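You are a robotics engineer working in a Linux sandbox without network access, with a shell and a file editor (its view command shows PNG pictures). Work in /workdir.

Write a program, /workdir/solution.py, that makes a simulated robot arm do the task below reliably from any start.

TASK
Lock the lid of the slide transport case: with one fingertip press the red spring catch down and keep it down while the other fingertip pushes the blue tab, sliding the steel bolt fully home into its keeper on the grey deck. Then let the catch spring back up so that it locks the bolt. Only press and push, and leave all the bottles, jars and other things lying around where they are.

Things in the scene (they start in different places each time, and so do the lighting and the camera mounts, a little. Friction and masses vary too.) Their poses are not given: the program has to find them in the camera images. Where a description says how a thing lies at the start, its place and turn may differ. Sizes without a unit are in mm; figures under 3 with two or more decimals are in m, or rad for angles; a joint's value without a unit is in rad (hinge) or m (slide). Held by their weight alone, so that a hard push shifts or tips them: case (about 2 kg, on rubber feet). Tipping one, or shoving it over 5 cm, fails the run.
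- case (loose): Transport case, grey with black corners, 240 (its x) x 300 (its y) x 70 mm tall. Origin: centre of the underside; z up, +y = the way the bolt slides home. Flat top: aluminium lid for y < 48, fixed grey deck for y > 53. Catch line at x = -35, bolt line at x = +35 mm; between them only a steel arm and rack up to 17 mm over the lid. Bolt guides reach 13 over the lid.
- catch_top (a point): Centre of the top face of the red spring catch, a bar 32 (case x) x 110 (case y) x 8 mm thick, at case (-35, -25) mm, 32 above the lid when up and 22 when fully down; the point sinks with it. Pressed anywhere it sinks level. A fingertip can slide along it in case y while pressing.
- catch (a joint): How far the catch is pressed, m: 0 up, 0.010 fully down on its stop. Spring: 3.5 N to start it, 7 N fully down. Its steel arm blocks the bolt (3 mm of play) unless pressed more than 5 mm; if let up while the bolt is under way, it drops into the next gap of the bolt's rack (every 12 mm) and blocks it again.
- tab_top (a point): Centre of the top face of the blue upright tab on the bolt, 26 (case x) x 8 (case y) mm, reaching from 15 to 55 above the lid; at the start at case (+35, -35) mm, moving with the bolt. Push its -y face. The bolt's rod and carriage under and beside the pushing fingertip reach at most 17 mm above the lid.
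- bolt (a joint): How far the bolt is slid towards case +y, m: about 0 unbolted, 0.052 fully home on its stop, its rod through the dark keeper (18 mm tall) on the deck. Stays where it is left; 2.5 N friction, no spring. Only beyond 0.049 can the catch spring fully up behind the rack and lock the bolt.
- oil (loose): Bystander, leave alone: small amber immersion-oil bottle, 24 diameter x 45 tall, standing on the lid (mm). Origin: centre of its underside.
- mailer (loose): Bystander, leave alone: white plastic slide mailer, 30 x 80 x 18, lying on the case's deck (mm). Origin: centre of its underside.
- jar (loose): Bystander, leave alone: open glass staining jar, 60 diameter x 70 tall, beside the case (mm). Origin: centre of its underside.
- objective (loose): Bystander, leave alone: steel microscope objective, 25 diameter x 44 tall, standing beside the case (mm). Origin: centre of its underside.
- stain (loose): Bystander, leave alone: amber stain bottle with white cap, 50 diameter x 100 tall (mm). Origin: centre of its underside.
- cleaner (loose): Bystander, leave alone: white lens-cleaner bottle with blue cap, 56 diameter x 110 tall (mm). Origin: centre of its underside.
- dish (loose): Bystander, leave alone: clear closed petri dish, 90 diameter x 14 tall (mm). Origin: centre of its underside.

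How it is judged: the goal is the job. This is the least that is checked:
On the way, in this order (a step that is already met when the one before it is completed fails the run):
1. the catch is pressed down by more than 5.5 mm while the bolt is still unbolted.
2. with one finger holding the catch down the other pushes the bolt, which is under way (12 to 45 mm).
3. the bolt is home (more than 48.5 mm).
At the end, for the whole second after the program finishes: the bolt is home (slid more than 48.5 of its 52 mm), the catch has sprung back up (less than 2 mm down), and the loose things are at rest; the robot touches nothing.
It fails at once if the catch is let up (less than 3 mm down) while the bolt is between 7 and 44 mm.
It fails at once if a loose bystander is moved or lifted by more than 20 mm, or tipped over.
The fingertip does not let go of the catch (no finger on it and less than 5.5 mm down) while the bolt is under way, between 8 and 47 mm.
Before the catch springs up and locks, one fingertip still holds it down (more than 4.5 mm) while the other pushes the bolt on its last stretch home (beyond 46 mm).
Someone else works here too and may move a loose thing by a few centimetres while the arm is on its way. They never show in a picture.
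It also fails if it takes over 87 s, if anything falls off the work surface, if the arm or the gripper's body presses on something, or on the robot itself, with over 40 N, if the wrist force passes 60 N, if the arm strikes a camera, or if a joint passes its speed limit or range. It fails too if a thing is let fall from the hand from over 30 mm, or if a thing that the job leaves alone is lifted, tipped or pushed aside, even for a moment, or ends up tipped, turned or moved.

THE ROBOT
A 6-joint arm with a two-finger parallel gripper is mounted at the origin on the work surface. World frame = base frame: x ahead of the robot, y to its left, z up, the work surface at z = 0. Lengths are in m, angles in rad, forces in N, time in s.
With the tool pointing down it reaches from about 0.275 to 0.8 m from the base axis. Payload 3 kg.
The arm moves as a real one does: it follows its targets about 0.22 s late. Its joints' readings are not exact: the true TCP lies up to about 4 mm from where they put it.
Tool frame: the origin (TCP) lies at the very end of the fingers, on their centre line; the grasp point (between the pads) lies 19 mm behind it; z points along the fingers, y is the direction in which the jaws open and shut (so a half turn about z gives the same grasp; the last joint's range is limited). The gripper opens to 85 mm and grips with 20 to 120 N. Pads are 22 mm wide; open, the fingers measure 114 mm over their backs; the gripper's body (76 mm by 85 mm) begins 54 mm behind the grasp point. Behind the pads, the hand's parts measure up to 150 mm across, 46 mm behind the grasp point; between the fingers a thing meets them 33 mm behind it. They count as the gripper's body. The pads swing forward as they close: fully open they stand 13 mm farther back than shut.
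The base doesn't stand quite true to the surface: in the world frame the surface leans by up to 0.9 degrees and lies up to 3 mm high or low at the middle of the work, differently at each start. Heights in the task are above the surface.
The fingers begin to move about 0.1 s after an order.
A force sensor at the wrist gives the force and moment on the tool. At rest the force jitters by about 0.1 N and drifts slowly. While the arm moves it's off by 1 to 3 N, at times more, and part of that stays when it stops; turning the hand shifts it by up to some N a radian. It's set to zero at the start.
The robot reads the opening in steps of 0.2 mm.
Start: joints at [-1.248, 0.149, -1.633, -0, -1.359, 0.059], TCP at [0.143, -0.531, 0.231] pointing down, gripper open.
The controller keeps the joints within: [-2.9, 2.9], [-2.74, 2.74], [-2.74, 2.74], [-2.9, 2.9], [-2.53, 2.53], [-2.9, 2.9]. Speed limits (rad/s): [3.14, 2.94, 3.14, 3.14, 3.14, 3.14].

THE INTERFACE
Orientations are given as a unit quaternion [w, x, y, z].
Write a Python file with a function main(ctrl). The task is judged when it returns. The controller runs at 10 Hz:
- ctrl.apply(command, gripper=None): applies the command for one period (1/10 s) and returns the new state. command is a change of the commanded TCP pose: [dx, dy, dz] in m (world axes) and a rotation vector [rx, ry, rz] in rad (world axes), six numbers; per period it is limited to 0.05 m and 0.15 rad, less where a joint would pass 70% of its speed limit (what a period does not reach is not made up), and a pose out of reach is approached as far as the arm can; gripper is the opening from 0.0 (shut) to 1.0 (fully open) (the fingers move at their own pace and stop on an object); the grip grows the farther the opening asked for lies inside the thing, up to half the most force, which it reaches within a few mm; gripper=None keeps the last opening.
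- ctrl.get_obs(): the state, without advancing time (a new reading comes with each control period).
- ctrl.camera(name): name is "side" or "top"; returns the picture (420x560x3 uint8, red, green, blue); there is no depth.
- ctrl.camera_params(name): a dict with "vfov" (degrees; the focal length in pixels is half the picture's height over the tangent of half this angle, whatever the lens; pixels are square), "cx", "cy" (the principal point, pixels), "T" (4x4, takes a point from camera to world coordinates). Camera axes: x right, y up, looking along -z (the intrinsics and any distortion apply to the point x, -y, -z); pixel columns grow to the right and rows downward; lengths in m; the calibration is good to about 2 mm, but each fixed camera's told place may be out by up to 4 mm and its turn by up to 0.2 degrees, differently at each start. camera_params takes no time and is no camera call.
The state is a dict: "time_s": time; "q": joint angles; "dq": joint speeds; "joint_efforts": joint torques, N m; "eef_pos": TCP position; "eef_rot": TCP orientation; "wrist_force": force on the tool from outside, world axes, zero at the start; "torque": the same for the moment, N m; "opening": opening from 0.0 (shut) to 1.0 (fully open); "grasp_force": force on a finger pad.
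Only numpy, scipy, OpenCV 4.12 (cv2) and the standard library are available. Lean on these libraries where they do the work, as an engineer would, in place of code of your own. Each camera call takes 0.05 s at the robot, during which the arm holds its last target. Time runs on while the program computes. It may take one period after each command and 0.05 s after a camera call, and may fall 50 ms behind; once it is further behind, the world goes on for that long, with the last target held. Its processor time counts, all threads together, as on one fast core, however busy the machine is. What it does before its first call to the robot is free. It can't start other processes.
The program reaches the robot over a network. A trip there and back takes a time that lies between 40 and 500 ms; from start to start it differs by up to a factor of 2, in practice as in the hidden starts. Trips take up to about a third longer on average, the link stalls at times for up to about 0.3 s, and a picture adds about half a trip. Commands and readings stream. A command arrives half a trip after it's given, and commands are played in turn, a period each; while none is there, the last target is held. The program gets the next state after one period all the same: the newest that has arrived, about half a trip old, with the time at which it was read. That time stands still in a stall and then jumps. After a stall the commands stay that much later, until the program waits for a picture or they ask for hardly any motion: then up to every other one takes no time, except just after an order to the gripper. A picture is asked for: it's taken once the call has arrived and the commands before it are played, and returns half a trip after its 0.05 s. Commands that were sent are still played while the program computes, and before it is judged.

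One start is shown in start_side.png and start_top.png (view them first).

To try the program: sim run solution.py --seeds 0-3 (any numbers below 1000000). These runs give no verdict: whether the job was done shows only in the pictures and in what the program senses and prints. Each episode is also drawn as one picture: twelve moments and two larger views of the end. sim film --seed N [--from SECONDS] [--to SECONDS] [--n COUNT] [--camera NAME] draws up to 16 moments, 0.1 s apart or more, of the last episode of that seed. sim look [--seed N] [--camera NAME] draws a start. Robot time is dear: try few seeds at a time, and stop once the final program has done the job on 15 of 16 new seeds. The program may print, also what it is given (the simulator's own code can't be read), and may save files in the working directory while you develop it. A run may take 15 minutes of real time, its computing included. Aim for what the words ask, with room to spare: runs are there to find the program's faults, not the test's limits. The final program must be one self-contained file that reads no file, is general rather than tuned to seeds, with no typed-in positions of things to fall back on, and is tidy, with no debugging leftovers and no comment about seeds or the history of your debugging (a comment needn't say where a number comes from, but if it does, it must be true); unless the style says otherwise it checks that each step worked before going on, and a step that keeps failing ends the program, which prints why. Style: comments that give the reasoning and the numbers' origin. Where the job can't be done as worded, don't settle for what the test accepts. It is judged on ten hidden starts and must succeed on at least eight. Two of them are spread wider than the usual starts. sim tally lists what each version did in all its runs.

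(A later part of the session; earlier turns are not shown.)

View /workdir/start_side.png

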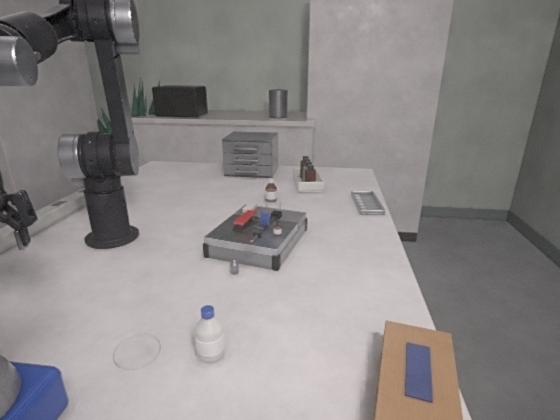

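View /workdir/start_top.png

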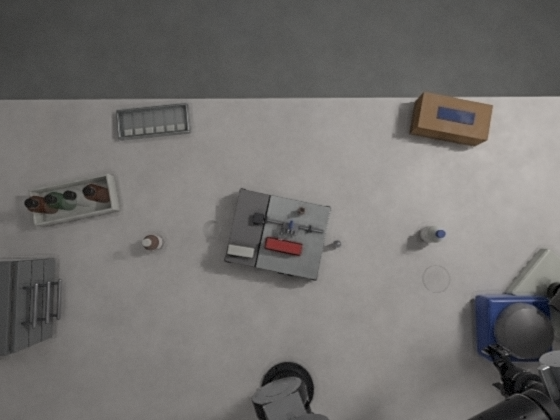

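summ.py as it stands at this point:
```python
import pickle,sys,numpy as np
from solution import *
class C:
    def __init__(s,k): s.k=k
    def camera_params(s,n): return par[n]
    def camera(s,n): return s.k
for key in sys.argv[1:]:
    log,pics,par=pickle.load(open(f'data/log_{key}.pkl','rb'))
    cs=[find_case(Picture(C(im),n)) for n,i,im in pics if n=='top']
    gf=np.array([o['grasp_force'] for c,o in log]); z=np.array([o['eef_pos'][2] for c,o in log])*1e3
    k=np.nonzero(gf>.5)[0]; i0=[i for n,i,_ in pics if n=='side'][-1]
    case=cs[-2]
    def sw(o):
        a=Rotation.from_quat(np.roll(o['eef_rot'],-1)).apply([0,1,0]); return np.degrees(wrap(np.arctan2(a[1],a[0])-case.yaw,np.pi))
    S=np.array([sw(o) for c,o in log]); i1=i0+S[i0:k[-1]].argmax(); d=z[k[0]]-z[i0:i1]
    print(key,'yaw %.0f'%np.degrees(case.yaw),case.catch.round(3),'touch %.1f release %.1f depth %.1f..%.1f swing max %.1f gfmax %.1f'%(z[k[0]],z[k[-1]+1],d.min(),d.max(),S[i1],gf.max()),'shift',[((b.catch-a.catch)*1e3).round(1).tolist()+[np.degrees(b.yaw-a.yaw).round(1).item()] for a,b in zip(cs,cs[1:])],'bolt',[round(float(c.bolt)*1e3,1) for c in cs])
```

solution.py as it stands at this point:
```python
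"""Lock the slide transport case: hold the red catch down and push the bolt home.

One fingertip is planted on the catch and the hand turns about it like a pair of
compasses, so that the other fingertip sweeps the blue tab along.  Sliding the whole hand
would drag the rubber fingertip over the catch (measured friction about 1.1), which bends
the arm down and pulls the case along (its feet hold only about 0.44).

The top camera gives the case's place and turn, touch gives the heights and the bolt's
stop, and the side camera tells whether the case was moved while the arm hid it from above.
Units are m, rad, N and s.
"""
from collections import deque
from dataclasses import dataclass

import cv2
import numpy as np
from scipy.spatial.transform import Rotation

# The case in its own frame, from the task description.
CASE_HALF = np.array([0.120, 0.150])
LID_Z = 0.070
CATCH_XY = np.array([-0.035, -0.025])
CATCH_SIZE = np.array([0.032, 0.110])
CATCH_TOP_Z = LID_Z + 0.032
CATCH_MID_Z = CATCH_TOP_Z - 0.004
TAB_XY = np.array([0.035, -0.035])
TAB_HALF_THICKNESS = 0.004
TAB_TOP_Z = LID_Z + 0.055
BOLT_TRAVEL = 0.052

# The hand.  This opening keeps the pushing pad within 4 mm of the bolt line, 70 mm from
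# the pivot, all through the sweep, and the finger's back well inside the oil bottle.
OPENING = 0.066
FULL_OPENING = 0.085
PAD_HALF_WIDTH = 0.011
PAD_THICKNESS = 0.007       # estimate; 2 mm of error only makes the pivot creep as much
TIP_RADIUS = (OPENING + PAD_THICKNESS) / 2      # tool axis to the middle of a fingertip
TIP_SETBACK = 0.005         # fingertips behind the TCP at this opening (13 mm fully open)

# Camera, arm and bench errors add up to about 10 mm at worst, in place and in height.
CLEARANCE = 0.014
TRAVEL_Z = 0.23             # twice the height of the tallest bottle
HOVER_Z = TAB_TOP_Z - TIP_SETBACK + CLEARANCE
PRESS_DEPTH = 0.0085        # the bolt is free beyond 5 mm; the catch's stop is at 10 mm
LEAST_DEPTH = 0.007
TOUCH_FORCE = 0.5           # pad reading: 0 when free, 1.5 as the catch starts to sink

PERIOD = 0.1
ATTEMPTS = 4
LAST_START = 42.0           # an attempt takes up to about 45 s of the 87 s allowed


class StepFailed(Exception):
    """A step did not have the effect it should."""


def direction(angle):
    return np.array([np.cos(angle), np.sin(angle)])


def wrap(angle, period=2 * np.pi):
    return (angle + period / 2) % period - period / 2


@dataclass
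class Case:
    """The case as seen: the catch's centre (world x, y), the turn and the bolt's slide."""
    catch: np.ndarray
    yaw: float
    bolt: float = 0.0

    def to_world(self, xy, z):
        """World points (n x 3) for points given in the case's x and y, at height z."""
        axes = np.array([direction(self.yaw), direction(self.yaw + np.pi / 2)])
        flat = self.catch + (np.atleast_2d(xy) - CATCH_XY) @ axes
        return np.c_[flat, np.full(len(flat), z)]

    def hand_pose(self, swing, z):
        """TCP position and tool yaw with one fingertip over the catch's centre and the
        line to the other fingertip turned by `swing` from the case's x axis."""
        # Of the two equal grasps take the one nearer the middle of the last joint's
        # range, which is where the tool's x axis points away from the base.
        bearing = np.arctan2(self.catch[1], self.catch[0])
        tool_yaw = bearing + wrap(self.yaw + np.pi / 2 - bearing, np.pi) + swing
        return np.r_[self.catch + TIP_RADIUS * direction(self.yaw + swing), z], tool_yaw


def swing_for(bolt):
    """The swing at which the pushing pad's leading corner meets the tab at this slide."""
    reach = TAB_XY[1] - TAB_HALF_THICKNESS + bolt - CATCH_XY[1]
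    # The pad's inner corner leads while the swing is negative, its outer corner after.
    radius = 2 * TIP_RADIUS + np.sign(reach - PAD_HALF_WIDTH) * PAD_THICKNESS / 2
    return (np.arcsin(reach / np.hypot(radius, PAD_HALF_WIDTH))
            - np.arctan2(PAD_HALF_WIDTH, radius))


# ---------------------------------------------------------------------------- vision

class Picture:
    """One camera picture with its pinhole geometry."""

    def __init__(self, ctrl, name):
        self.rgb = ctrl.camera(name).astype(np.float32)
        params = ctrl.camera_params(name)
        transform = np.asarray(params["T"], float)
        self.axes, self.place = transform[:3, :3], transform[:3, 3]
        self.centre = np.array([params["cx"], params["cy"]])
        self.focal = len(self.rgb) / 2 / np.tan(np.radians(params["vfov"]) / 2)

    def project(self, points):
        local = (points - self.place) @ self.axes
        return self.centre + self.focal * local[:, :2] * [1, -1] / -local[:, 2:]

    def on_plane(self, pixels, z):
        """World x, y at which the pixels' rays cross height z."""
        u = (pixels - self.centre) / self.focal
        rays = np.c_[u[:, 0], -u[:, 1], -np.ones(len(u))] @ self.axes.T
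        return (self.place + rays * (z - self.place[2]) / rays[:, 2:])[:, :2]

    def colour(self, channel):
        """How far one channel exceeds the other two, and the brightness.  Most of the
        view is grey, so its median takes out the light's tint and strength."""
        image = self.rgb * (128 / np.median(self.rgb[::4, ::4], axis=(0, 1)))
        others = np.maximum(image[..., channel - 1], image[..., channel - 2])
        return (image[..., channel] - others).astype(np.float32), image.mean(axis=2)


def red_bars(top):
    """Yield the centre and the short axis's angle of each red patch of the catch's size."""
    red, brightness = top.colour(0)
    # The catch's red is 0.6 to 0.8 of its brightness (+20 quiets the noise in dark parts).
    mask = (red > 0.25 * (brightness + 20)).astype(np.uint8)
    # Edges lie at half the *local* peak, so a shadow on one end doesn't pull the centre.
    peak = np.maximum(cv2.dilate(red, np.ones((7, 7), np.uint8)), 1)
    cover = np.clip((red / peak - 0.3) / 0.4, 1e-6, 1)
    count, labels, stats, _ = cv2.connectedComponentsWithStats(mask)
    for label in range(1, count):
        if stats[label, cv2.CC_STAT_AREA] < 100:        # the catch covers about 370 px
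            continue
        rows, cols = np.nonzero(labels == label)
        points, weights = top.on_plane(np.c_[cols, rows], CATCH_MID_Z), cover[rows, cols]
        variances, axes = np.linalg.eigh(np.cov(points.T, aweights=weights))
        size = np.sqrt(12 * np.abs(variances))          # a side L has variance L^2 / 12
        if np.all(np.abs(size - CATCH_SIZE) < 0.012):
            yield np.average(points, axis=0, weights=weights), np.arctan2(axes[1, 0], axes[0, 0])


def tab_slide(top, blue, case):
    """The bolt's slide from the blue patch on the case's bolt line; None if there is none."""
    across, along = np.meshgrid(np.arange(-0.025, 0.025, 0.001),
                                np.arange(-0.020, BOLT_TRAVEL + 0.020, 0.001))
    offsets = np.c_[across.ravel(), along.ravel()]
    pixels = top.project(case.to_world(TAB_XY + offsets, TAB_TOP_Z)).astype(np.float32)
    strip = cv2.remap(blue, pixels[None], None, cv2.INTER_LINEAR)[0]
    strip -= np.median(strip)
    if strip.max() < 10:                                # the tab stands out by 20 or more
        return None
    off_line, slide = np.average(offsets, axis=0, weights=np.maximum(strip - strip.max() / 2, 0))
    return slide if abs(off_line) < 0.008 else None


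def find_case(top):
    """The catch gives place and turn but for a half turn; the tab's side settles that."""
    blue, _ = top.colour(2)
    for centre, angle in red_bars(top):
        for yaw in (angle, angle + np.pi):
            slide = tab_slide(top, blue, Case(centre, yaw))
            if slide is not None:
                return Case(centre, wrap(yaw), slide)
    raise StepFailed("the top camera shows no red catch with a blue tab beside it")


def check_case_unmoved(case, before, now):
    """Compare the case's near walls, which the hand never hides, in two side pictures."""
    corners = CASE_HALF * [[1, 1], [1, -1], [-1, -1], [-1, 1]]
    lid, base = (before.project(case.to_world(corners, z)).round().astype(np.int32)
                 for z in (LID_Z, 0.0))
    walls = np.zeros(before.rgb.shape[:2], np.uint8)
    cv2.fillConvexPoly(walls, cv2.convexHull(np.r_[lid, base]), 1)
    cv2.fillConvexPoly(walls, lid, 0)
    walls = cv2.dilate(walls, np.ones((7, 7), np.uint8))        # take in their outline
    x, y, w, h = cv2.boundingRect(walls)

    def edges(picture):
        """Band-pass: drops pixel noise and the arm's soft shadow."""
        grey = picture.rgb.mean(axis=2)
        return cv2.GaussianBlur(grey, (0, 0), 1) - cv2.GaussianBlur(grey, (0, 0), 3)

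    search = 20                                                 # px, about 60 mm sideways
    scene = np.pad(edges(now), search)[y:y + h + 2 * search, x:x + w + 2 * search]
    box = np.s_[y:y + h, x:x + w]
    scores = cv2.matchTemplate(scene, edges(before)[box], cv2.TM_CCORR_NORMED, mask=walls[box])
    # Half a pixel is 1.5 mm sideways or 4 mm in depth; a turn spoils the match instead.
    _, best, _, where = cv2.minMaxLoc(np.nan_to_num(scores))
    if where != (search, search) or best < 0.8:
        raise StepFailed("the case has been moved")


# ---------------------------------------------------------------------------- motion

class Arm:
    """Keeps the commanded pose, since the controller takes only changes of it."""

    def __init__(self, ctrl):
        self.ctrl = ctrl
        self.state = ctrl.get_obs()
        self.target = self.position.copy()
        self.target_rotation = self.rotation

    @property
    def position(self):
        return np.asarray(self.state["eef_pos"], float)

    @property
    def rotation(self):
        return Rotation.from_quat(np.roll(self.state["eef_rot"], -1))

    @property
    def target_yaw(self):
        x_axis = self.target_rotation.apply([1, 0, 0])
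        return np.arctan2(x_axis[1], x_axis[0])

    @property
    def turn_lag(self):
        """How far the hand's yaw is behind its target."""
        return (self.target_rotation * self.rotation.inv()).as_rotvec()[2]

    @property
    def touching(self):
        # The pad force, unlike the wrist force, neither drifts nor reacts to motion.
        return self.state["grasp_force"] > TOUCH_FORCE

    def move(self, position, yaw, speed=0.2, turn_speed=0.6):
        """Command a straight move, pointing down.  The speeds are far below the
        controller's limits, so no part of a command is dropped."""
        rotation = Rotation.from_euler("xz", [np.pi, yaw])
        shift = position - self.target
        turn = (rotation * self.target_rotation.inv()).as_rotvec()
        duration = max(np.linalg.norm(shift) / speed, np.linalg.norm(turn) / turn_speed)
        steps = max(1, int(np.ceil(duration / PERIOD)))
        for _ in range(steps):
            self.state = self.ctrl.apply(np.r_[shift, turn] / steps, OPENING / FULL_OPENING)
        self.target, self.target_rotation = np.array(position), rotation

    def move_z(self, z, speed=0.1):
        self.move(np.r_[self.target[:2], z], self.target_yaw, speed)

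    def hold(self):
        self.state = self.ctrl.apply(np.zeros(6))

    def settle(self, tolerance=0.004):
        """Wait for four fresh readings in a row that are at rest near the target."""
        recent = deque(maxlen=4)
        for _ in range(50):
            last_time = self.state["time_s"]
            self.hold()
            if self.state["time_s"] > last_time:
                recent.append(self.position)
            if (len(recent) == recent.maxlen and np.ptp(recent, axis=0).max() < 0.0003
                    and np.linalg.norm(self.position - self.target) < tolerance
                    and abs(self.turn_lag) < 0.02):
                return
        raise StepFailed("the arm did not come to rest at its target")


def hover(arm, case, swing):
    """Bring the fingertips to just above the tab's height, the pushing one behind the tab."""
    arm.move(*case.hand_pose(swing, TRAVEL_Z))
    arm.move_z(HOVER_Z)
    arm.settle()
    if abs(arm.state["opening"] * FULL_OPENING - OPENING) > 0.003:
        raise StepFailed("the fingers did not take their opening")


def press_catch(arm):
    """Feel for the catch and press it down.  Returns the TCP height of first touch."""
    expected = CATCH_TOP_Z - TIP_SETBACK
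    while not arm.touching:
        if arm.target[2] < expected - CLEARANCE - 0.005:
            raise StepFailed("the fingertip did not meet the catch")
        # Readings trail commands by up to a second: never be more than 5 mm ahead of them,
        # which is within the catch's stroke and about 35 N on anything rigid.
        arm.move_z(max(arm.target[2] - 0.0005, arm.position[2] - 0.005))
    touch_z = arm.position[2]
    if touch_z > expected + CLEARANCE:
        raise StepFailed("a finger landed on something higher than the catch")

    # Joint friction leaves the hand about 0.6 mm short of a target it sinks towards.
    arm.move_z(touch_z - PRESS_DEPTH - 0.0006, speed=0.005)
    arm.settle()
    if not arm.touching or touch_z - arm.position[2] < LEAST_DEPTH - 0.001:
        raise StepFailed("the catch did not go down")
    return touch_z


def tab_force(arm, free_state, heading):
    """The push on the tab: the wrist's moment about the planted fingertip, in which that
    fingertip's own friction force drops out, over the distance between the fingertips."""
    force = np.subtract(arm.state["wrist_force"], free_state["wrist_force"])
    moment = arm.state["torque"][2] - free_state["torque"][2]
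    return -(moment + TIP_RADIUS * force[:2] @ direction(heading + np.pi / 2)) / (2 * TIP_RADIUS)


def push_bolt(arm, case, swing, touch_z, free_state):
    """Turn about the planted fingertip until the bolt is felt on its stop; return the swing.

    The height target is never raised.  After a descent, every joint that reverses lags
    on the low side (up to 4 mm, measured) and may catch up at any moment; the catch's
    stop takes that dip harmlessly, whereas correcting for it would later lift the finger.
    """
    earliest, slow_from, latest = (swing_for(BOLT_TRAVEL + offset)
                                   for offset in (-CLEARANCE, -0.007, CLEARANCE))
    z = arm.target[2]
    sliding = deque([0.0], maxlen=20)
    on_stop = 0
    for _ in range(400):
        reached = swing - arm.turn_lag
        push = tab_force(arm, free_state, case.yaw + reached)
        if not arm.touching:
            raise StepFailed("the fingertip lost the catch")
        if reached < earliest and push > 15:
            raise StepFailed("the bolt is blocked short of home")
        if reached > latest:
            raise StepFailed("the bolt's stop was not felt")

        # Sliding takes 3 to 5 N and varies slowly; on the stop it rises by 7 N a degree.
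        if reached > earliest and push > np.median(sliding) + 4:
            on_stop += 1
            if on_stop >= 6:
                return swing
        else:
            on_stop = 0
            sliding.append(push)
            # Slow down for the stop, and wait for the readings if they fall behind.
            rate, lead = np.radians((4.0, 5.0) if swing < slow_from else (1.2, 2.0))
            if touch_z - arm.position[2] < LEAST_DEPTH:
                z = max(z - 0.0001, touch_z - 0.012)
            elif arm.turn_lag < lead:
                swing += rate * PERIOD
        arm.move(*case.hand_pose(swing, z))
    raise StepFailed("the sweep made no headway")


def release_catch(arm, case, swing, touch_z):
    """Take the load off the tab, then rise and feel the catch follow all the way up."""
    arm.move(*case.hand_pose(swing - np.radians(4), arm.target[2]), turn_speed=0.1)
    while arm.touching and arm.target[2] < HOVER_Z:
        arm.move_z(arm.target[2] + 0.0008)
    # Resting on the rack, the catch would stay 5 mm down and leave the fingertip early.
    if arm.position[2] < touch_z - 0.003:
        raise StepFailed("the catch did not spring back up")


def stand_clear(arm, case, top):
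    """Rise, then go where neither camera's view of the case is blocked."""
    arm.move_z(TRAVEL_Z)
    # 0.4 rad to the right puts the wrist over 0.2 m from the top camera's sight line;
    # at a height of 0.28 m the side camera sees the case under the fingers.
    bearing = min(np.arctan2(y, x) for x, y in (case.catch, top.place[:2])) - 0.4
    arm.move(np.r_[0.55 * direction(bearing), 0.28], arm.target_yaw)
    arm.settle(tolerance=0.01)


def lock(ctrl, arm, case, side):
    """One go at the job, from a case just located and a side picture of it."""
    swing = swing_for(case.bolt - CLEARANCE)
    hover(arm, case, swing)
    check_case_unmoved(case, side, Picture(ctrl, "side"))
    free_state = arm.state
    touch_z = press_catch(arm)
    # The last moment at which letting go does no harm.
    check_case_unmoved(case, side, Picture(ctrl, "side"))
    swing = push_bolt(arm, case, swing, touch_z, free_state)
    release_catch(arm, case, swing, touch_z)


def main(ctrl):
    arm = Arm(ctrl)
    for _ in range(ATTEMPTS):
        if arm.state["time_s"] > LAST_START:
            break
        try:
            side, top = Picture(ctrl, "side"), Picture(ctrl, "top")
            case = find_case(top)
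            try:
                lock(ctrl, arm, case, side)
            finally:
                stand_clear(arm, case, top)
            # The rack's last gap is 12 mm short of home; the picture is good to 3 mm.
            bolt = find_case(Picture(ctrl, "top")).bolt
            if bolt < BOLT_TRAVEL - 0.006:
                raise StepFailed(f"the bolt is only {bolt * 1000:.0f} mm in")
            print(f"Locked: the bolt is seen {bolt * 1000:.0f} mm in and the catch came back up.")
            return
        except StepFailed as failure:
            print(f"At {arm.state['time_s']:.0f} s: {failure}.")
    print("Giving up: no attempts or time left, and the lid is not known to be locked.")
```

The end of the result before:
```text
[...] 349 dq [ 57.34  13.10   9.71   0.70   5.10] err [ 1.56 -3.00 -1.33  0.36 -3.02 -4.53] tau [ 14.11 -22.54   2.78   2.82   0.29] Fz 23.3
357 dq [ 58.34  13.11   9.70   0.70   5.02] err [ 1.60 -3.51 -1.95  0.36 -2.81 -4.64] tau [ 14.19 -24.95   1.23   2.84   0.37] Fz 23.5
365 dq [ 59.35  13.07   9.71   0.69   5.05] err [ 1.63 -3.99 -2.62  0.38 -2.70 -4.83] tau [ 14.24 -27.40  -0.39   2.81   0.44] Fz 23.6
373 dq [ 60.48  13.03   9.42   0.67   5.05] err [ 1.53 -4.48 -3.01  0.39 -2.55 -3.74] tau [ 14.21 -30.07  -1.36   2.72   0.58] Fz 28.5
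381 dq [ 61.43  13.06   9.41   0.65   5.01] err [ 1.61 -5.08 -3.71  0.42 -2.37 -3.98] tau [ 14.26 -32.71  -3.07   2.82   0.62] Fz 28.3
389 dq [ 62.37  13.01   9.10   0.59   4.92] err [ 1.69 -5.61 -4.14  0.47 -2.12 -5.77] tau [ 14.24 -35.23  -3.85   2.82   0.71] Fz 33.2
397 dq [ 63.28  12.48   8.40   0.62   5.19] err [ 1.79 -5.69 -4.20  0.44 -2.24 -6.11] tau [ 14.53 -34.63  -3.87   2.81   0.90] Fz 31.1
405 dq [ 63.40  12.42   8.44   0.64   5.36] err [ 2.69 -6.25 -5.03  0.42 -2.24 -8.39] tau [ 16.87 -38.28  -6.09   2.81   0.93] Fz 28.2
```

```bash
cd /workdir; python3 - <<'E'
s=open('solution.py').read()
def rep(a,b):
    global s
    assert s.count(a)==1,a
    s=s.replace(a,b)
def between(a,b,new):
    global s
    i=s.index(a); j=s.index(b,i); s=s[:i]+new+s[j:]
between('class Arm:','    @property\n    def touching','''class Arm:
    """Keeps the commanded pose, since the controller takes only changes of it.  The hand
    starts and stays pointing down; its yaw is kept unwrapped, so that it never takes the
    short way round through the last joint's limit."""

    def __init__(self, ctrl):
        self.ctrl = ctrl
        self.state = ctrl.get_obs()
        self.target, self.target_yaw = self.position.copy(), self.yaw

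    @property
    def position(self):
        return np.asarray(self.state["eef_pos"], float)

    @property
    def yaw(self):
        x_axis = Rotation.from_quat(np.roll(self.state["eef_rot"], -1)).apply([1, 0, 0])
        return bearing_of(x_axis)

    @property
    def turn_lag(self):
        """How far the hand's yaw is behind its target."""
        return wrap(self.target_yaw - self.yaw)

''')
between('        rotation = Rotation.from_euler("xz"','    def move_z','''        shift, turn = position - self.target, yaw - self.target_yaw
        duration = max(np.linalg.norm(shift) / speed, abs(turn) / turn_speed)
        steps = max(1, int(np.ceil(duration / PERIOD)))
        for _ in range(steps):
            self.state = self.ctrl.apply(np.r_[shift, 0, 0, turn] / steps, OPENING / FULL_OPENING)
        self.target, self.target_yaw = position, yaw

''')
rep('def wrap(','def bearing_of(point):\n    return np.arctan2(point[1], point[0])\n\n\ndef wrap(')
rep('bearing = np.arctan2(self.catch[1], self.catch[0])','bearing = bearing_of(self.catch)')
rep('np.arctan2(axes[1, 0], axes[0, 0])','bearing_of(axes[:, 0])')
rep('''    bearing = min(np.arctan2(y, x) for x, y in (case.catch, top.place[:2])) - 0.4
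    arm.move(np.r_[0.55 * direction(bearing), 0.28], arm.target_yaw)
''','''    bearing = min(bearing_of(case.catch), bearing_of(top.place)) - 0.4
    yaw = arm.target_yaw + bearing - bearing_of(arm.target)     # the last joint stays put
    arm.move(np.r_[0.55 * direction(bearing), 0.28], yaw)
''')
between('def push_bolt','def stand_clear','''def push_bolt(arm, case, swing, touch_z, free_state):
    """Turn about the planted fingertip until the bolt is felt on its stop."""
    earliest, slow_from, latest = (swing_for(BOLT_TRAVEL + offset)
                                   for offset in (-CLEARANCE, -0.007, CLEARANCE))
    pressed_z, relief = arm.target[2], 0.0
    sliding = deque([0.0], maxlen=20)
    on_stop = 0
    for _ in range(400):
        reached = swing - arm.turn_lag
        push = tab_force(arm, free_state, case.yaw + reached)
        if not arm.touching:
            raise StepFailed("the fingertip lost the catch")
        if reached < earliest and push > 15:
            raise StepFailed("the bolt is blocked short of home")
        if reached > latest:
            raise StepFailed("the bolt's stop was not felt")

        # After a descent, a joint that reverses sticks on the low side (by up to 4 mm,
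        # measured) and loads the catch's stop.  Ease that load, but only by so much that
        # the catch stays well down should the joint catch up all at once.
        load = arm.state["wrist_force"][2] - free_state["wrist_force"][2]
        shallow = touch_z - arm.position[2] < LEAST_DEPTH
        if shallow:
            relief = max(relief - 0.0002, -MOST_RELIEF)
        elif load > 14:                                 # twice the spring's full force
            relief = min(relief + 0.0001, MOST_RELIEF)
        elif load < 10 and relief > 0:
            relief -= 0.0001

        # Sliding takes 3 to 6 N and varies slowly; the stop adds over 10 N within a degree.
        if reached > earliest and push > np.median(sliding) + 4:
            on_stop += 1
            if on_stop >= 6:
                return
        else:
            on_stop = 0
            sliding.append(push)
            # Slow down for the stop, and wait for the readings if they fall behind.
            rate, lead = np.radians((4.0, 5.0) if swing < slow_from else (1.2, 2.0))
            if arm.turn_lag < lead and not shallow:
                swing += rate * PERIOD
        arm.move(*case.hand_pose(swing, pressed_z + relief))
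    raise StepFailed("the sweep made no headway")


def release_catch(arm, case):
    """Take the load off the tab, then rise.  Returns the height at which the catch is left."""
    swing = wrap(arm.yaw - case.hand_pose(0.0, 0.0)[1])
    # Hand and wrist are sprung by about 1 degree against the stop.
    arm.move(*case.hand_pose(swing - np.radians(2.5), arm.target[2]), turn_speed=0.1)
    while arm.touching and arm.target[2] < HOVER_Z:
        arm.move_z(arm.target[2] + 0.0008)
    return arm.position[2]


''')
rep('''    swing = push_bolt(arm, case, swing, touch_z, free_state)
    release_catch(arm, case, swing, touch_z)
''','''    try:
        push_bolt(arm, case, swing, touch_z, free_state)
    finally:
        parting_z = release_catch(arm, case)
    # Resting on the rack, the catch would stay 5 mm down and leave the fingertip early.
    if parting_z < touch_z - 0.003:
        raise StepFailed("the catch did not spring back up")
''')
rep('LEAST_DEPTH = 0.007\n','LEAST_DEPTH = 0.007         # the sweep pauses when the catch is less far down than this\nMOST_RELIEF = 0.002         # leaves the catch 6.5 mm down at worst\n')
rep('LAST_START = 42.0           # an attempt takes up to about 45 s of the 87 s allowed','LAST_START = 40.0           # an attempt takes about 47 s of the 87 s allowed')
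open('solution.py','w').write(s)
E
cat solution.py logw.py > exp.py; sim run exp.py --seeds 3-8 | tee out.txt | grep -v drawn; python3 summ.py $(grep -o 'log [0-9]*' out.txt | cut -c5-)
```

```text
seed 3: ran (52.53 s)
  peaks (forces smoothed over 0.04 s; joint_speed as a share of its limit): {'wrist_N': 24.69, 'joint_speed': 0.22}
  printed:
    Locked: the bolt is seen 50 mm in and the catch came back up.
    log 453264
seed 4: ran (49.58 s)
  peaks (forces smoothed over 0.04 s; joint_speed as a share of its limit): {'wrist_N': 22.75, 'joint_speed': 0.22}
  printed:
    Locked: the bolt is seen 51 mm in and the catch came back up.
    log 460832
seed 5: ran (47.65 s)
  peaks (forces smoothed over 0.04 s; joint_speed as a share of its limit): {'wrist_N': 18.26, 'joint_speed': 0.14}
  printed:
    Locked: the bolt is seen 51 mm in and the catch came back up.
    log 458319
seed 6: ran (48.67 s)
  peaks (forces smoothed over 0.04 s; joint_speed as a share of its limit): {'wrist_N': 31.47, 'joint_speed': 0.18}
  printed:
    Locked: the bolt is seen 51 mm in and the catch came back up.
    log 499385
seed 7: ran (50.53 s)
  peaks (forces smoothed over 0.04 s; joint_speed as a share of its limit): {'wrist_N': 18.08, 'joint_speed': 0.14}
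  printed:
    Locked: the bolt is seen 51 mm in and the catch came back up.
    log 437647
seed 8: ran (48.19 s)
  peaks (forces smoothed over 0.04 s; joint_speed as a share of its limit): {'wrist_N': 18.33, 'joint_speed': 0.23}
  printed:
    Locked: the bolt is seen 51 mm in and the catch came back up.
    log 486542
6 run
453264 yaw -3 [ 0.528 -0.03 ] touch 92.0 release 94.1 depth 8.4..10.2 swing max 27.3 gfmax 15.3 shift [[-0.0, -0.0, 0.1]] bolt [-1.4, 50.4]
460832 yaw -7 [ 0.582 -0.074] touch 98.5 release 100.9 depth 8.4..10.4 swing max 26.8 gfmax 14.6 shift [[-0.0, 0.1, -0.1]] bolt [2.1, 51.2]
458319 yaw -26 [ 0.527 -0.01 ] touch 93.7 release 96.1 depth 8.4..10.0 swing max 25.3 gfmax 11.9 shift [[0.0, -0.1, -0.1]] bolt [1.7, 51.1]
499385 yaw 16 [ 0.523 -0.06 ] touch 97.9 release 99.9 depth 8.4..10.5 swing max 26.2 gfmax 15.7 shift [[-0.0, -0.0, 0.1]] bolt [1.1, 50.8]
437647 yaw -28 [0.568 0.007] touch 96.4 release 98.6 depth 8.4..10.2 swing max 27.6 gfmax 10.7 shift [[-0.2, -0.1, 0.0]] bolt [1.5, 50.7]
486542 yaw -1 [ 0.457 -0.015] touch 95.5 release 95.5 depth 8.4..10.2 swing max 26.0 gfmax 13.3 shift [[0.0, -0.2, 0.1]] bolt [-0.0, 50.8]
```

```bash
cd /workdir; cat > diff.py <<'E'
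import pickle,sys,numpy as np,cv2
out=[]
for key in sys.argv[1:]:
    log,pics,par=pickle.load(open(f'data/log_{key}.pkl','rb'))
    T=[cv2.cvtColor(p[2],cv2.COLOR_RGB2GRAY)[90:330,60:500] for p in pics if p[0]=='top']
    out.append(cv2.resize(np.dstack([T[0],T[0],T[-1]]),None,fx=1.45,fy=1.45))
while len(out)%3: out.append(out[0]*0)
cv2.imwrite('z.png',np.vstack([np.hstack(out[i:i+3]) for i in range(0,len(out),3)]))
E
python3 diff.py 464410 464670 455413 453264 460832 458319 499385 437647 486542
python3 - <<'E'
import glob,pickle
from solution import *
class C:
    def __init__(s,k): s.k=k
    def camera_params(s,n): return par[n]
    def camera(s,n): return s.k
mm=cv2.minMaxLoc; got=[]
cv2.minMaxLoc=lambda s:(got.append(round(mm(s)[1],3)),mm(s))[1]
for f in glob.glob('data/log*'):
    log,pics,par=pickle.load(open(f,'rb'))
    c=find_case(Picture(C([p for p in pics if p[0]=='top'][0][2]),'top')); S=[p[2] for p in pics if p[0]=='side']
    res=[];got.clear()
    for k,d in ((1,(0,0)),(2,(0,0)),(1,(0,1)),(1,(1,0)),(1,(-3,8)),(1,(0,30))):
        try: check_case_unmoved(c,Picture(C(S[0]),'side'),Picture(C(np.roll(S[k],d,(0,1))),'side')); res.append('same')
        except StepFailed: res.append('moved')
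    print(res,got)
E
```

View /workdir/z.png

```text
['same', 'same', 'moved', 'moved', 'moved', 'moved'] [0.984, 0.982, 0.984, 0.984, 0.984, 0.222]
['same', 'same', 'moved', 'moved', 'moved', 'moved'] [0.999, 0.998, 0.999, 0.999, 0.999, 0.397]
['same', 'same', 'moved', 'moved', 'moved', 'moved'] [0.999, 0.999, 0.999, 0.999, 0.999, 0.371]
['same', 'same', 'moved', 'moved', 'moved', 'moved'] [0.983, 0.984, 0.983, 0.983, 0.983, 0.26]
['same', 'same', 'moved', 'moved', 'moved', 'moved'] [0.999, 0.998, 0.999, 0.999, 0.999, 0.391]
['same', 'same', 'moved', 'moved', 'moved', 'moved'] [0.999, 0.999, 0.999, 0.999, 0.999, 0.446]
['same', 'same', 'moved', 'moved', 'moved', 'moved'] [0.999, 0.999, 0.999, 0.999, 0.999, 0.189]
['same', 'same', 'moved', 'moved', 'moved', 'moved'] [0.999, 0.999, 0.999, 0.999, 0.999, 0.257]
['same', 'same', 'moved', 'moved', 'moved', 'moved'] [0.999, 0.998, 0.999, 0.999, 0.999, 0.251]
```

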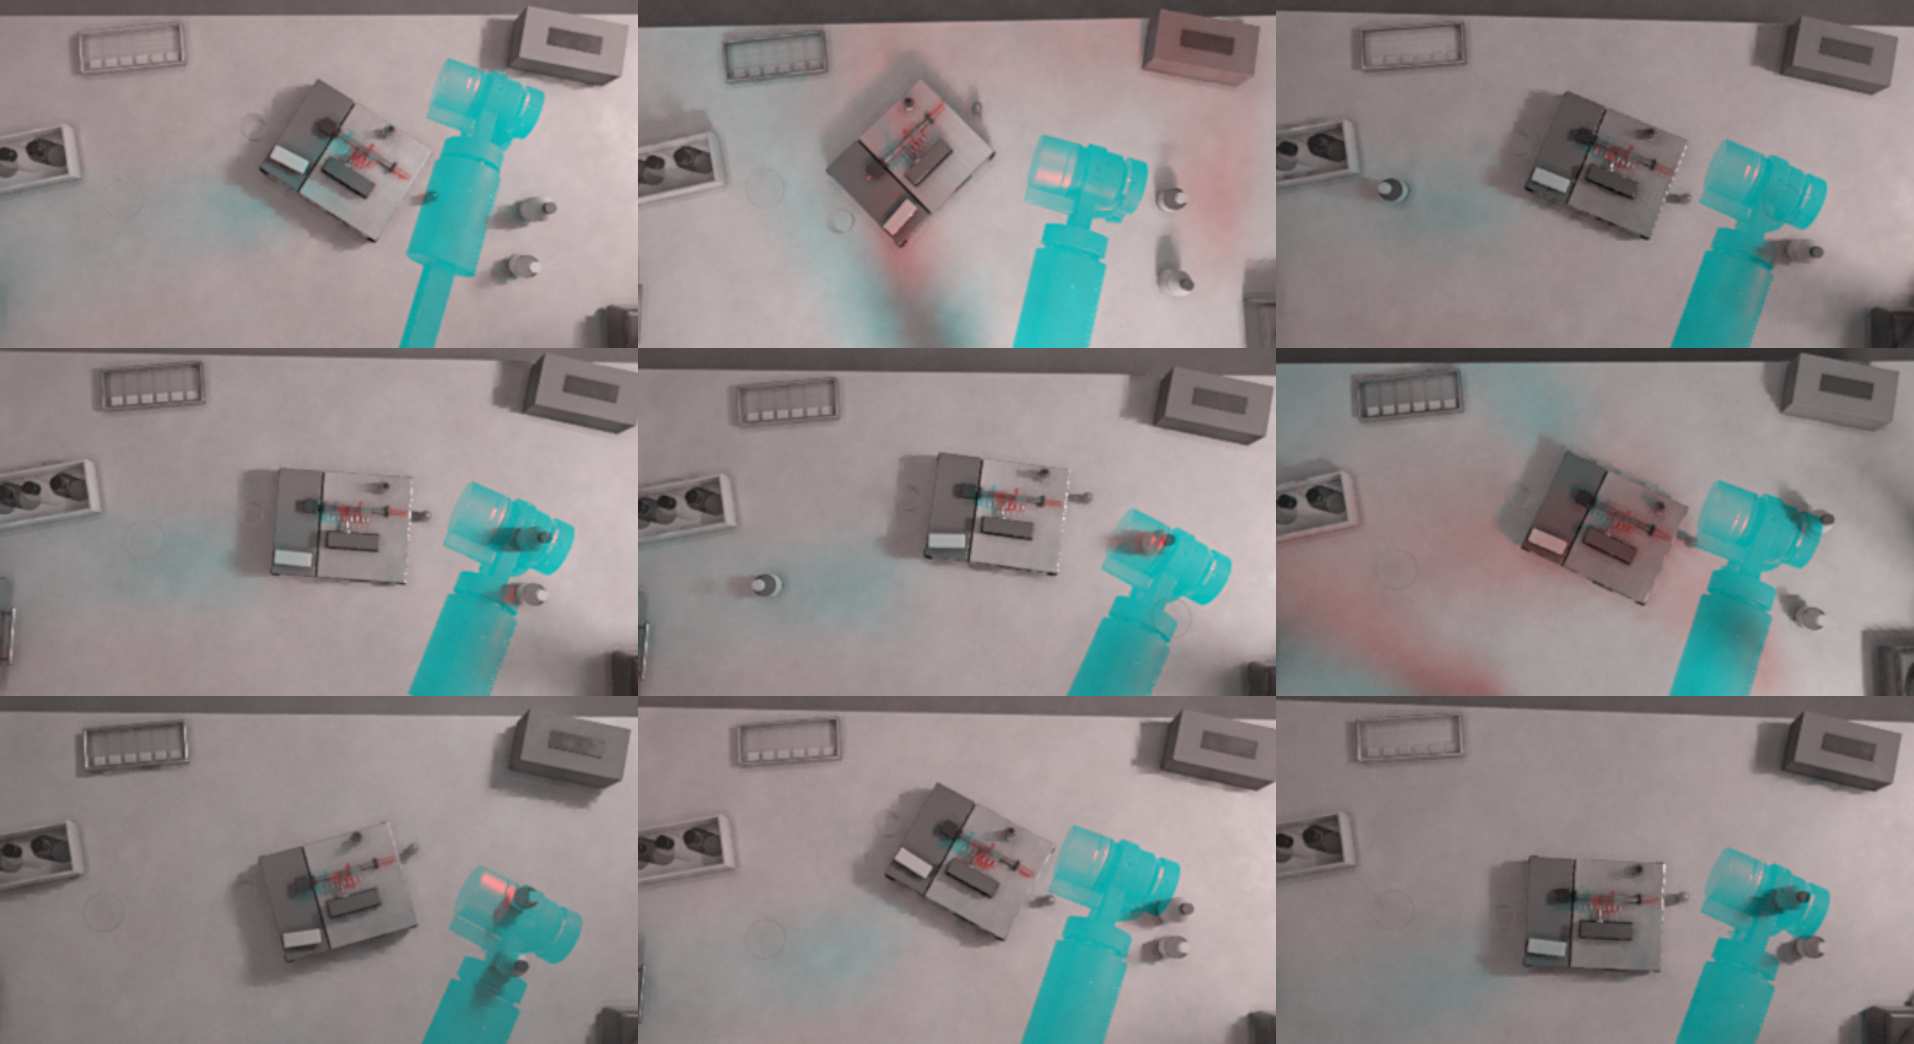

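```bash
cd /workdir; cat solution.py - logw.py > exp.py <<'E'

_chk=check_case_unmoved; _n=[0]
def check_case_unmoved(*a):
    _n[0]+=1
    if _n[0]==2: raise StepFailed("injected")
    _chk(*a)
E
sim run exp.py --seeds 17 | tee out.txt | grep -v drawn; python3 summ.py $(grep -o 'log [0-9]*' out.txt | cut -c5-); sed -n '185,400p' solution.py
```

```text
seed 17: ran (65.13 s)
  peaks (forces smoothed over 0.04 s; joint_speed as a share of its limit): {'wrist_N': 20.35, 'joint_speed': 0.22}
  printed:
    At 22 s: injected.
    Locked: the bolt is seen 51 mm in and the catch came back up.
    log 483044
1 run
483044 yaw 4 [ 0.492 -0.06 ] touch 95.1 release 96.2 depth 8.4..10.3 swing max 21.3 gfmax 10.7 shift [[-0.1, -0.1, -0.1], [-0.2, 0.3, -0.0]] bolt [-0.5, -0.2, 50.9]
    cv2.fillConvexPoly(walls, lid, 0)
    walls = cv2.dilate(walls, np.ones((7, 7), np.uint8))        # take in their outline
    x, y, w, h = cv2.boundingRect(walls)

    def edges(picture):
        """Band-pass: drops pixel noise and the arm's soft shadow."""
        grey = picture.rgb.mean(axis=2)
        return cv2.GaussianBlur(grey, (0, 0), 1) - cv2.GaussianBlur(grey, (0, 0), 3)

    search = 20                                                 # px, about 60 mm sideways
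    scene = np.pad(edges(now), search)[y:y + h + 2 * search, x:x + w + 2 * search]
    box = np.s_[y:y + h, x:x + w]
    scores = cv2.matchTemplate(scene, edges(before)[box], cv2.TM_CCORR_NORMED, mask=walls[box])
    # Half a pixel is 1.5 mm sideways or 4 mm in depth; a turn spoils the match instead.
    _, best, _, where = cv2.minMaxLoc(np.nan_to_num(scores))
    if where != (search, search) or best < 0.8:
        raise StepFailed("the case has been moved")


# ---------------------------------------------------------------------------- motion

class Arm:
    """Keeps the commanded pose, since the controller takes only changes of it.  The hand
    starts and stays pointing down; its yaw is kept unwrapped, so that it never takes the
    short way round through the last joint's limit."""

    def __init__(self, ctrl):
        self.ctrl = ctrl
        self.state = ctrl.get_obs()
        self.target, self.target_yaw = self.position.copy(), self.yaw

    @property
    def position(self):
        return np.asarray(self.state["eef_pos"], float)

    @property
    def yaw(self):
        x_axis = Rotation.from_quat(np.roll(self.state["eef_rot"], -1)).apply([1, 0, 0])
        return bearing_of(x_axis)

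    @property
    def turn_lag(self):
        """How far the hand's yaw is behind its target."""
        return wrap(self.target_yaw - self.yaw)

    @property
    def touching(self):
        # The pad force, unlike the wrist force, neither drifts nor reacts to motion.
        return self.state["grasp_force"] > TOUCH_FORCE

    def move(self, position, yaw, speed=0.2, turn_speed=0.6):
        """Command a straight move, pointing down.  The speeds are far below the
        controller's limits, so no part of a command is dropped."""
        shift, turn = position - self.target, yaw - self.target_yaw
        duration = max(np.linalg.norm(shift) / speed, abs(turn) / turn_speed)
        steps = max(1, int(np.ceil(duration / PERIOD)))
        for _ in range(steps):
            self.state = self.ctrl.apply(np.r_[shift, 0, 0, turn] / steps, OPENING / FULL_OPENING)
        self.target, self.target_yaw = position, yaw

    def move_z(self, z, speed=0.1):
        self.move(np.r_[self.target[:2], z], self.target_yaw, speed)

    def hold(self):
        self.state = self.ctrl.apply(np.zeros(6))

    def settle(self, tolerance=0.004):
        """Wait for four fresh readings in a row that are at rest near the target."""
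        recent = deque(maxlen=4)
        for _ in range(50):
            last_time = self.state["time_s"]
            self.hold()
            if self.state["time_s"] > last_time:
                recent.append(self.position)
            if (len(recent) == recent.maxlen and np.ptp(recent, axis=0).max() < 0.0003
                    and np.linalg.norm(self.position - self.target) < tolerance
                    and abs(self.turn_lag) < 0.02):
                return
        raise StepFailed("the arm did not come to rest at its target")


def hover(arm, case, swing):
    """Bring the fingertips to just above the tab's height, the pushing one behind the tab."""
    arm.move(*case.hand_pose(swing, TRAVEL_Z))
    arm.move_z(HOVER_Z)
    arm.settle()
    if abs(arm.state["opening"] * FULL_OPENING - OPENING) > 0.003:
        raise StepFailed("the fingers did not take their opening")


def press_catch(arm):
    """Feel for the catch and press it down.  Returns the TCP height of first touch."""
    expected = CATCH_TOP_Z - TIP_SETBACK
    while not arm.touching:
        if arm.target[2] < expected - CLEARANCE - 0.005:
            raise StepFailed("the fingertip did not meet the catch")
        # Readings trail commands by up to a second: never be more than 5 mm ahead of them,
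        # which is within the catch's stroke and about 35 N on anything rigid.
        arm.move_z(max(arm.target[2] - 0.0005, arm.position[2] - 0.005))
    touch_z = arm.position[2]
    if touch_z > expected + CLEARANCE:
        raise StepFailed("a finger landed on something higher than the catch")

    # Joint friction leaves the hand about 0.6 mm short of a target it sinks towards.
    arm.move_z(touch_z - PRESS_DEPTH - 0.0006, speed=0.005)
    arm.settle()
    if not arm.touching or touch_z - arm.position[2] < LEAST_DEPTH - 0.001:
        raise StepFailed("the catch did not go down")
    return touch_z


def tab_force(arm, free_state, heading):
    """The push on the tab: the wrist's moment about the planted fingertip, in which that
    fingertip's own friction force drops out, over the distance between the fingertips."""
    force = np.subtract(arm.state["wrist_force"], free_state["wrist_force"])
    moment = arm.state["torque"][2] - free_state["torque"][2]
    return -(moment + TIP_RADIUS * force[:2] @ direction(heading + np.pi / 2)) / (2 * TIP_RADIUS)


def push_bolt(arm, case, swing, touch_z, free_state):
    """Turn about the planted fingertip until the bolt is felt on its stop."""
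    earliest, slow_from, latest = (swing_for(BOLT_TRAVEL + offset)
                                   for offset in (-CLEARANCE, -0.007, CLEARANCE))
    pressed_z, relief = arm.target[2], 0.0
    sliding = deque([0.0], maxlen=20)
    on_stop = 0
    for _ in range(400):
        reached = swing - arm.turn_lag
        push = tab_force(arm, free_state, case.yaw + reached)
        if not arm.touching:
            raise StepFailed("the fingertip lost the catch")
        if reached < earliest and push > 15:
            raise StepFailed("the bolt is blocked short of home")
        if reached > latest:
            raise StepFailed("the bolt's stop was not felt")

        # After a descent, a joint that reverses sticks on the low side (by up to 4 mm,
        # measured) and loads the catch's stop.  Ease that load, but only by so much that
        # the catch stays well down should the joint catch up all at once.
        load = arm.state["wrist_force"][2] - free_state["wrist_force"][2]
        shallow = touch_z - arm.position[2] < LEAST_DEPTH
        if shallow:
            relief = max(relief - 0.0002, -MOST_RELIEF)
        elif load > 14:                                 # twice the spring's full force
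            relief = min(relief + 0.0001, MOST_RELIEF)
        elif load < 10 and relief > 0:
            relief -= 0.0001

        # Sliding takes 3 to 6 N and varies slowly; the stop adds over 10 N within a degree.
        if reached > earliest and push > np.median(sliding) + 4:
            on_stop += 1
            if on_stop >= 6:
                return
        else:
            on_stop = 0
            sliding.append(push)
            # Slow down for the stop, and wait for the readings if they fall behind.
            rate, lead = np.radians((4.0, 5.0) if swing < slow_from else (1.2, 2.0))
            if arm.turn_lag < lead and not shallow:
                swing += rate * PERIOD
        arm.move(*case.hand_pose(swing, pressed_z + relief))
    raise StepFailed("the sweep made no headway")


def release_catch(arm, case):
    """Take the load off the tab, then rise.  Returns the height at which the catch is left."""
    swing = wrap(arm.yaw - case.hand_pose(0.0, 0.0)[1])
    # Hand and wrist are sprung by about 1 degree against the stop.
    arm.move(*case.hand_pose(swing - np.radians(2.5), arm.target[2]), turn_speed=0.1)
    while arm.touching and arm.target[2] < HOVER_Z:
        arm.move_z(arm.target[2] + 0.0008)
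    return arm.position[2]


def stand_clear(arm, case, top):
    """Rise, then go where neither camera's view of the case is blocked."""
    arm.move_z(TRAVEL_Z)
    # 0.4 rad to the right puts the wrist over 0.2 m from the top camera's sight line;
    # at a height of 0.28 m the side camera sees the case under the fingers.
    bearing = min(bearing_of(case.catch), bearing_of(top.place)) - 0.4
    yaw = arm.target_yaw + bearing - bearing_of(arm.target)     # the last joint stays put
    arm.move(np.r_[0.55 * direction(bearing), 0.28], yaw)
    arm.settle(tolerance=0.01)


def lock(ctrl, arm, case, side):
    """One go at the job, from a case just located and a side picture of it."""
    swing = swing_for(case.bolt - CLEARANCE)
    hover(arm, case, swing)
    check_case_unmoved(case, side, Picture(ctrl, "side"))
    free_state = arm.state
    touch_z = press_catch(arm)
    # The last moment at which letting go does no harm.
    check_case_unmoved(case, side, Picture(ctrl, "side"))
    try:
        push_bolt(arm, case, swing, touch_z, free_state)
    finally:
        parting_z = release_catch(arm, case)
    # Resting on the rack, the catch would stay 5 mm down and leave the fingertip early.
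    if parting_z < touch_z - 0.003:
        raise StepFailed("the catch did not spring back up")


def main(ctrl):
    arm = Arm(ctrl)
    for _ in range(ATTEMPTS):
        if arm.state["time_s"] > LAST_START:
            break
        try:
            side, top = Picture(ctrl, "side"), Picture(ctrl, "top")
            case = find_case(top)
            try:
                lock(ctrl, arm, case, side)
            finally:
                stand_clear(arm, case, top)
            # The rack's last gap is 12 mm short of home; the picture is good to 3 mm.
```

```bash
cd /workdir; python3 - <<'E'
s=open('solution.py').read()
def rep(a,b):
    global s
    assert s.count(a)==1,a
    s=s.replace(a,b)
rep('''    while not arm.touching:
        if arm.target[2] < expected - CLEARANCE - 0.005:
''','''    deadline = arm.state["time_s"] + 20                 # the descent takes about 9 s
    while not arm.touching:
        if arm.position[2] < expected - CLEARANCE or arm.state["time_s"] > deadline:
''')
rep("and about 35 N on anything rigid.","and makes roughly 35 N on anything rigid.")
rep("# The rack's last gap is 12 mm short of home; the picture is good to 3 mm.","# The catch also rises in the rack's gaps, 12 mm apart; the picture, good to\n            # about 3 mm, tells them from home.")
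rep("stands out by 20 or more","stands out by 20 to 30")
rep('''This opening keeps the pushing pad within 4 mm of the bolt line, 70 mm from
# the pivot, all through the sweep, and the finger's back well inside the oil bottle.''','''This opening keeps the pushing pad near the middle of the tab, 70 mm from the
# pivot, all through the sweep; the finger's back reaches only 14 mm past the bolt line.''')
open('solution.py','w').write(s)
E
sim run solution.py --seeds 1000-1007 | grep -v drawn
```

```text
seed 1000: ran (45.47 s)
  peaks (forces smoothed over 0.04 s; joint_speed as a share of its limit): {'wrist_N': 18.83, 'joint_speed': 0.13}
  printed:
    Locked: the bolt is seen 51 mm in and the catch came back up.
seed 1001: ran (49.03 s)
  peaks (forces smoothed over 0.04 s; joint_speed as a share of its limit): {'wrist_N': 28.81, 'joint_speed': 0.25}
  printed:
    Locked: the bolt is seen 48 mm in and the catch came back up.
seed 1002: ran (49.16 s)
  peaks (forces smoothed over 0.04 s; joint_speed as a share of its limit): {'wrist_N': 19.54, 'joint_speed': 0.13}
  printed:
    Locked: the bolt is seen 52 mm in and the catch came back up.
seed 1003: ran (48.96 s)
  peaks (forces smoothed over 0.04 s; joint_speed as a share of its limit): {'wrist_N': 17.89, 'joint_speed': 0.22}
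  printed:
    Locked: the bolt is seen 50 mm in and the catch came back up.
seed 1004: ran (54.08 s)
  peaks (forces smoothed over 0.04 s; joint_speed as a share of its limit): {'wrist_N': 22.98, 'joint_speed': 0.26}
  printed:
    Locked: the bolt is seen 52 mm in and the catch came back up.
seed 1005: ran (49.99 s)
  peaks (forces smoothed over 0.04 s; joint_speed as a share of its limit): {'wrist_N': 19.14, 'joint_speed': 0.19}
  printed:
    Locked: the bolt is seen 51 mm in and the catch came back up.
seed 1006: ran (48.75 s)
  peaks (forces smoothed over 0.04 s; joint_speed as a share of its limit): {'wrist_N': 19.53, 'joint_speed': 0.15}
  printed:
    Locked: the bolt is seen 51 mm in and the catch came back up.
seed 1007: ran (53.21 s)
  peaks (forces smoothed over 0.04 s; joint_speed as a share of its limit): {'wrist_N': 27.13, 'joint_speed': 0.19}
  printed:
    Locked: the bolt is seen 50 mm in and the catch came back up.
8 run
```

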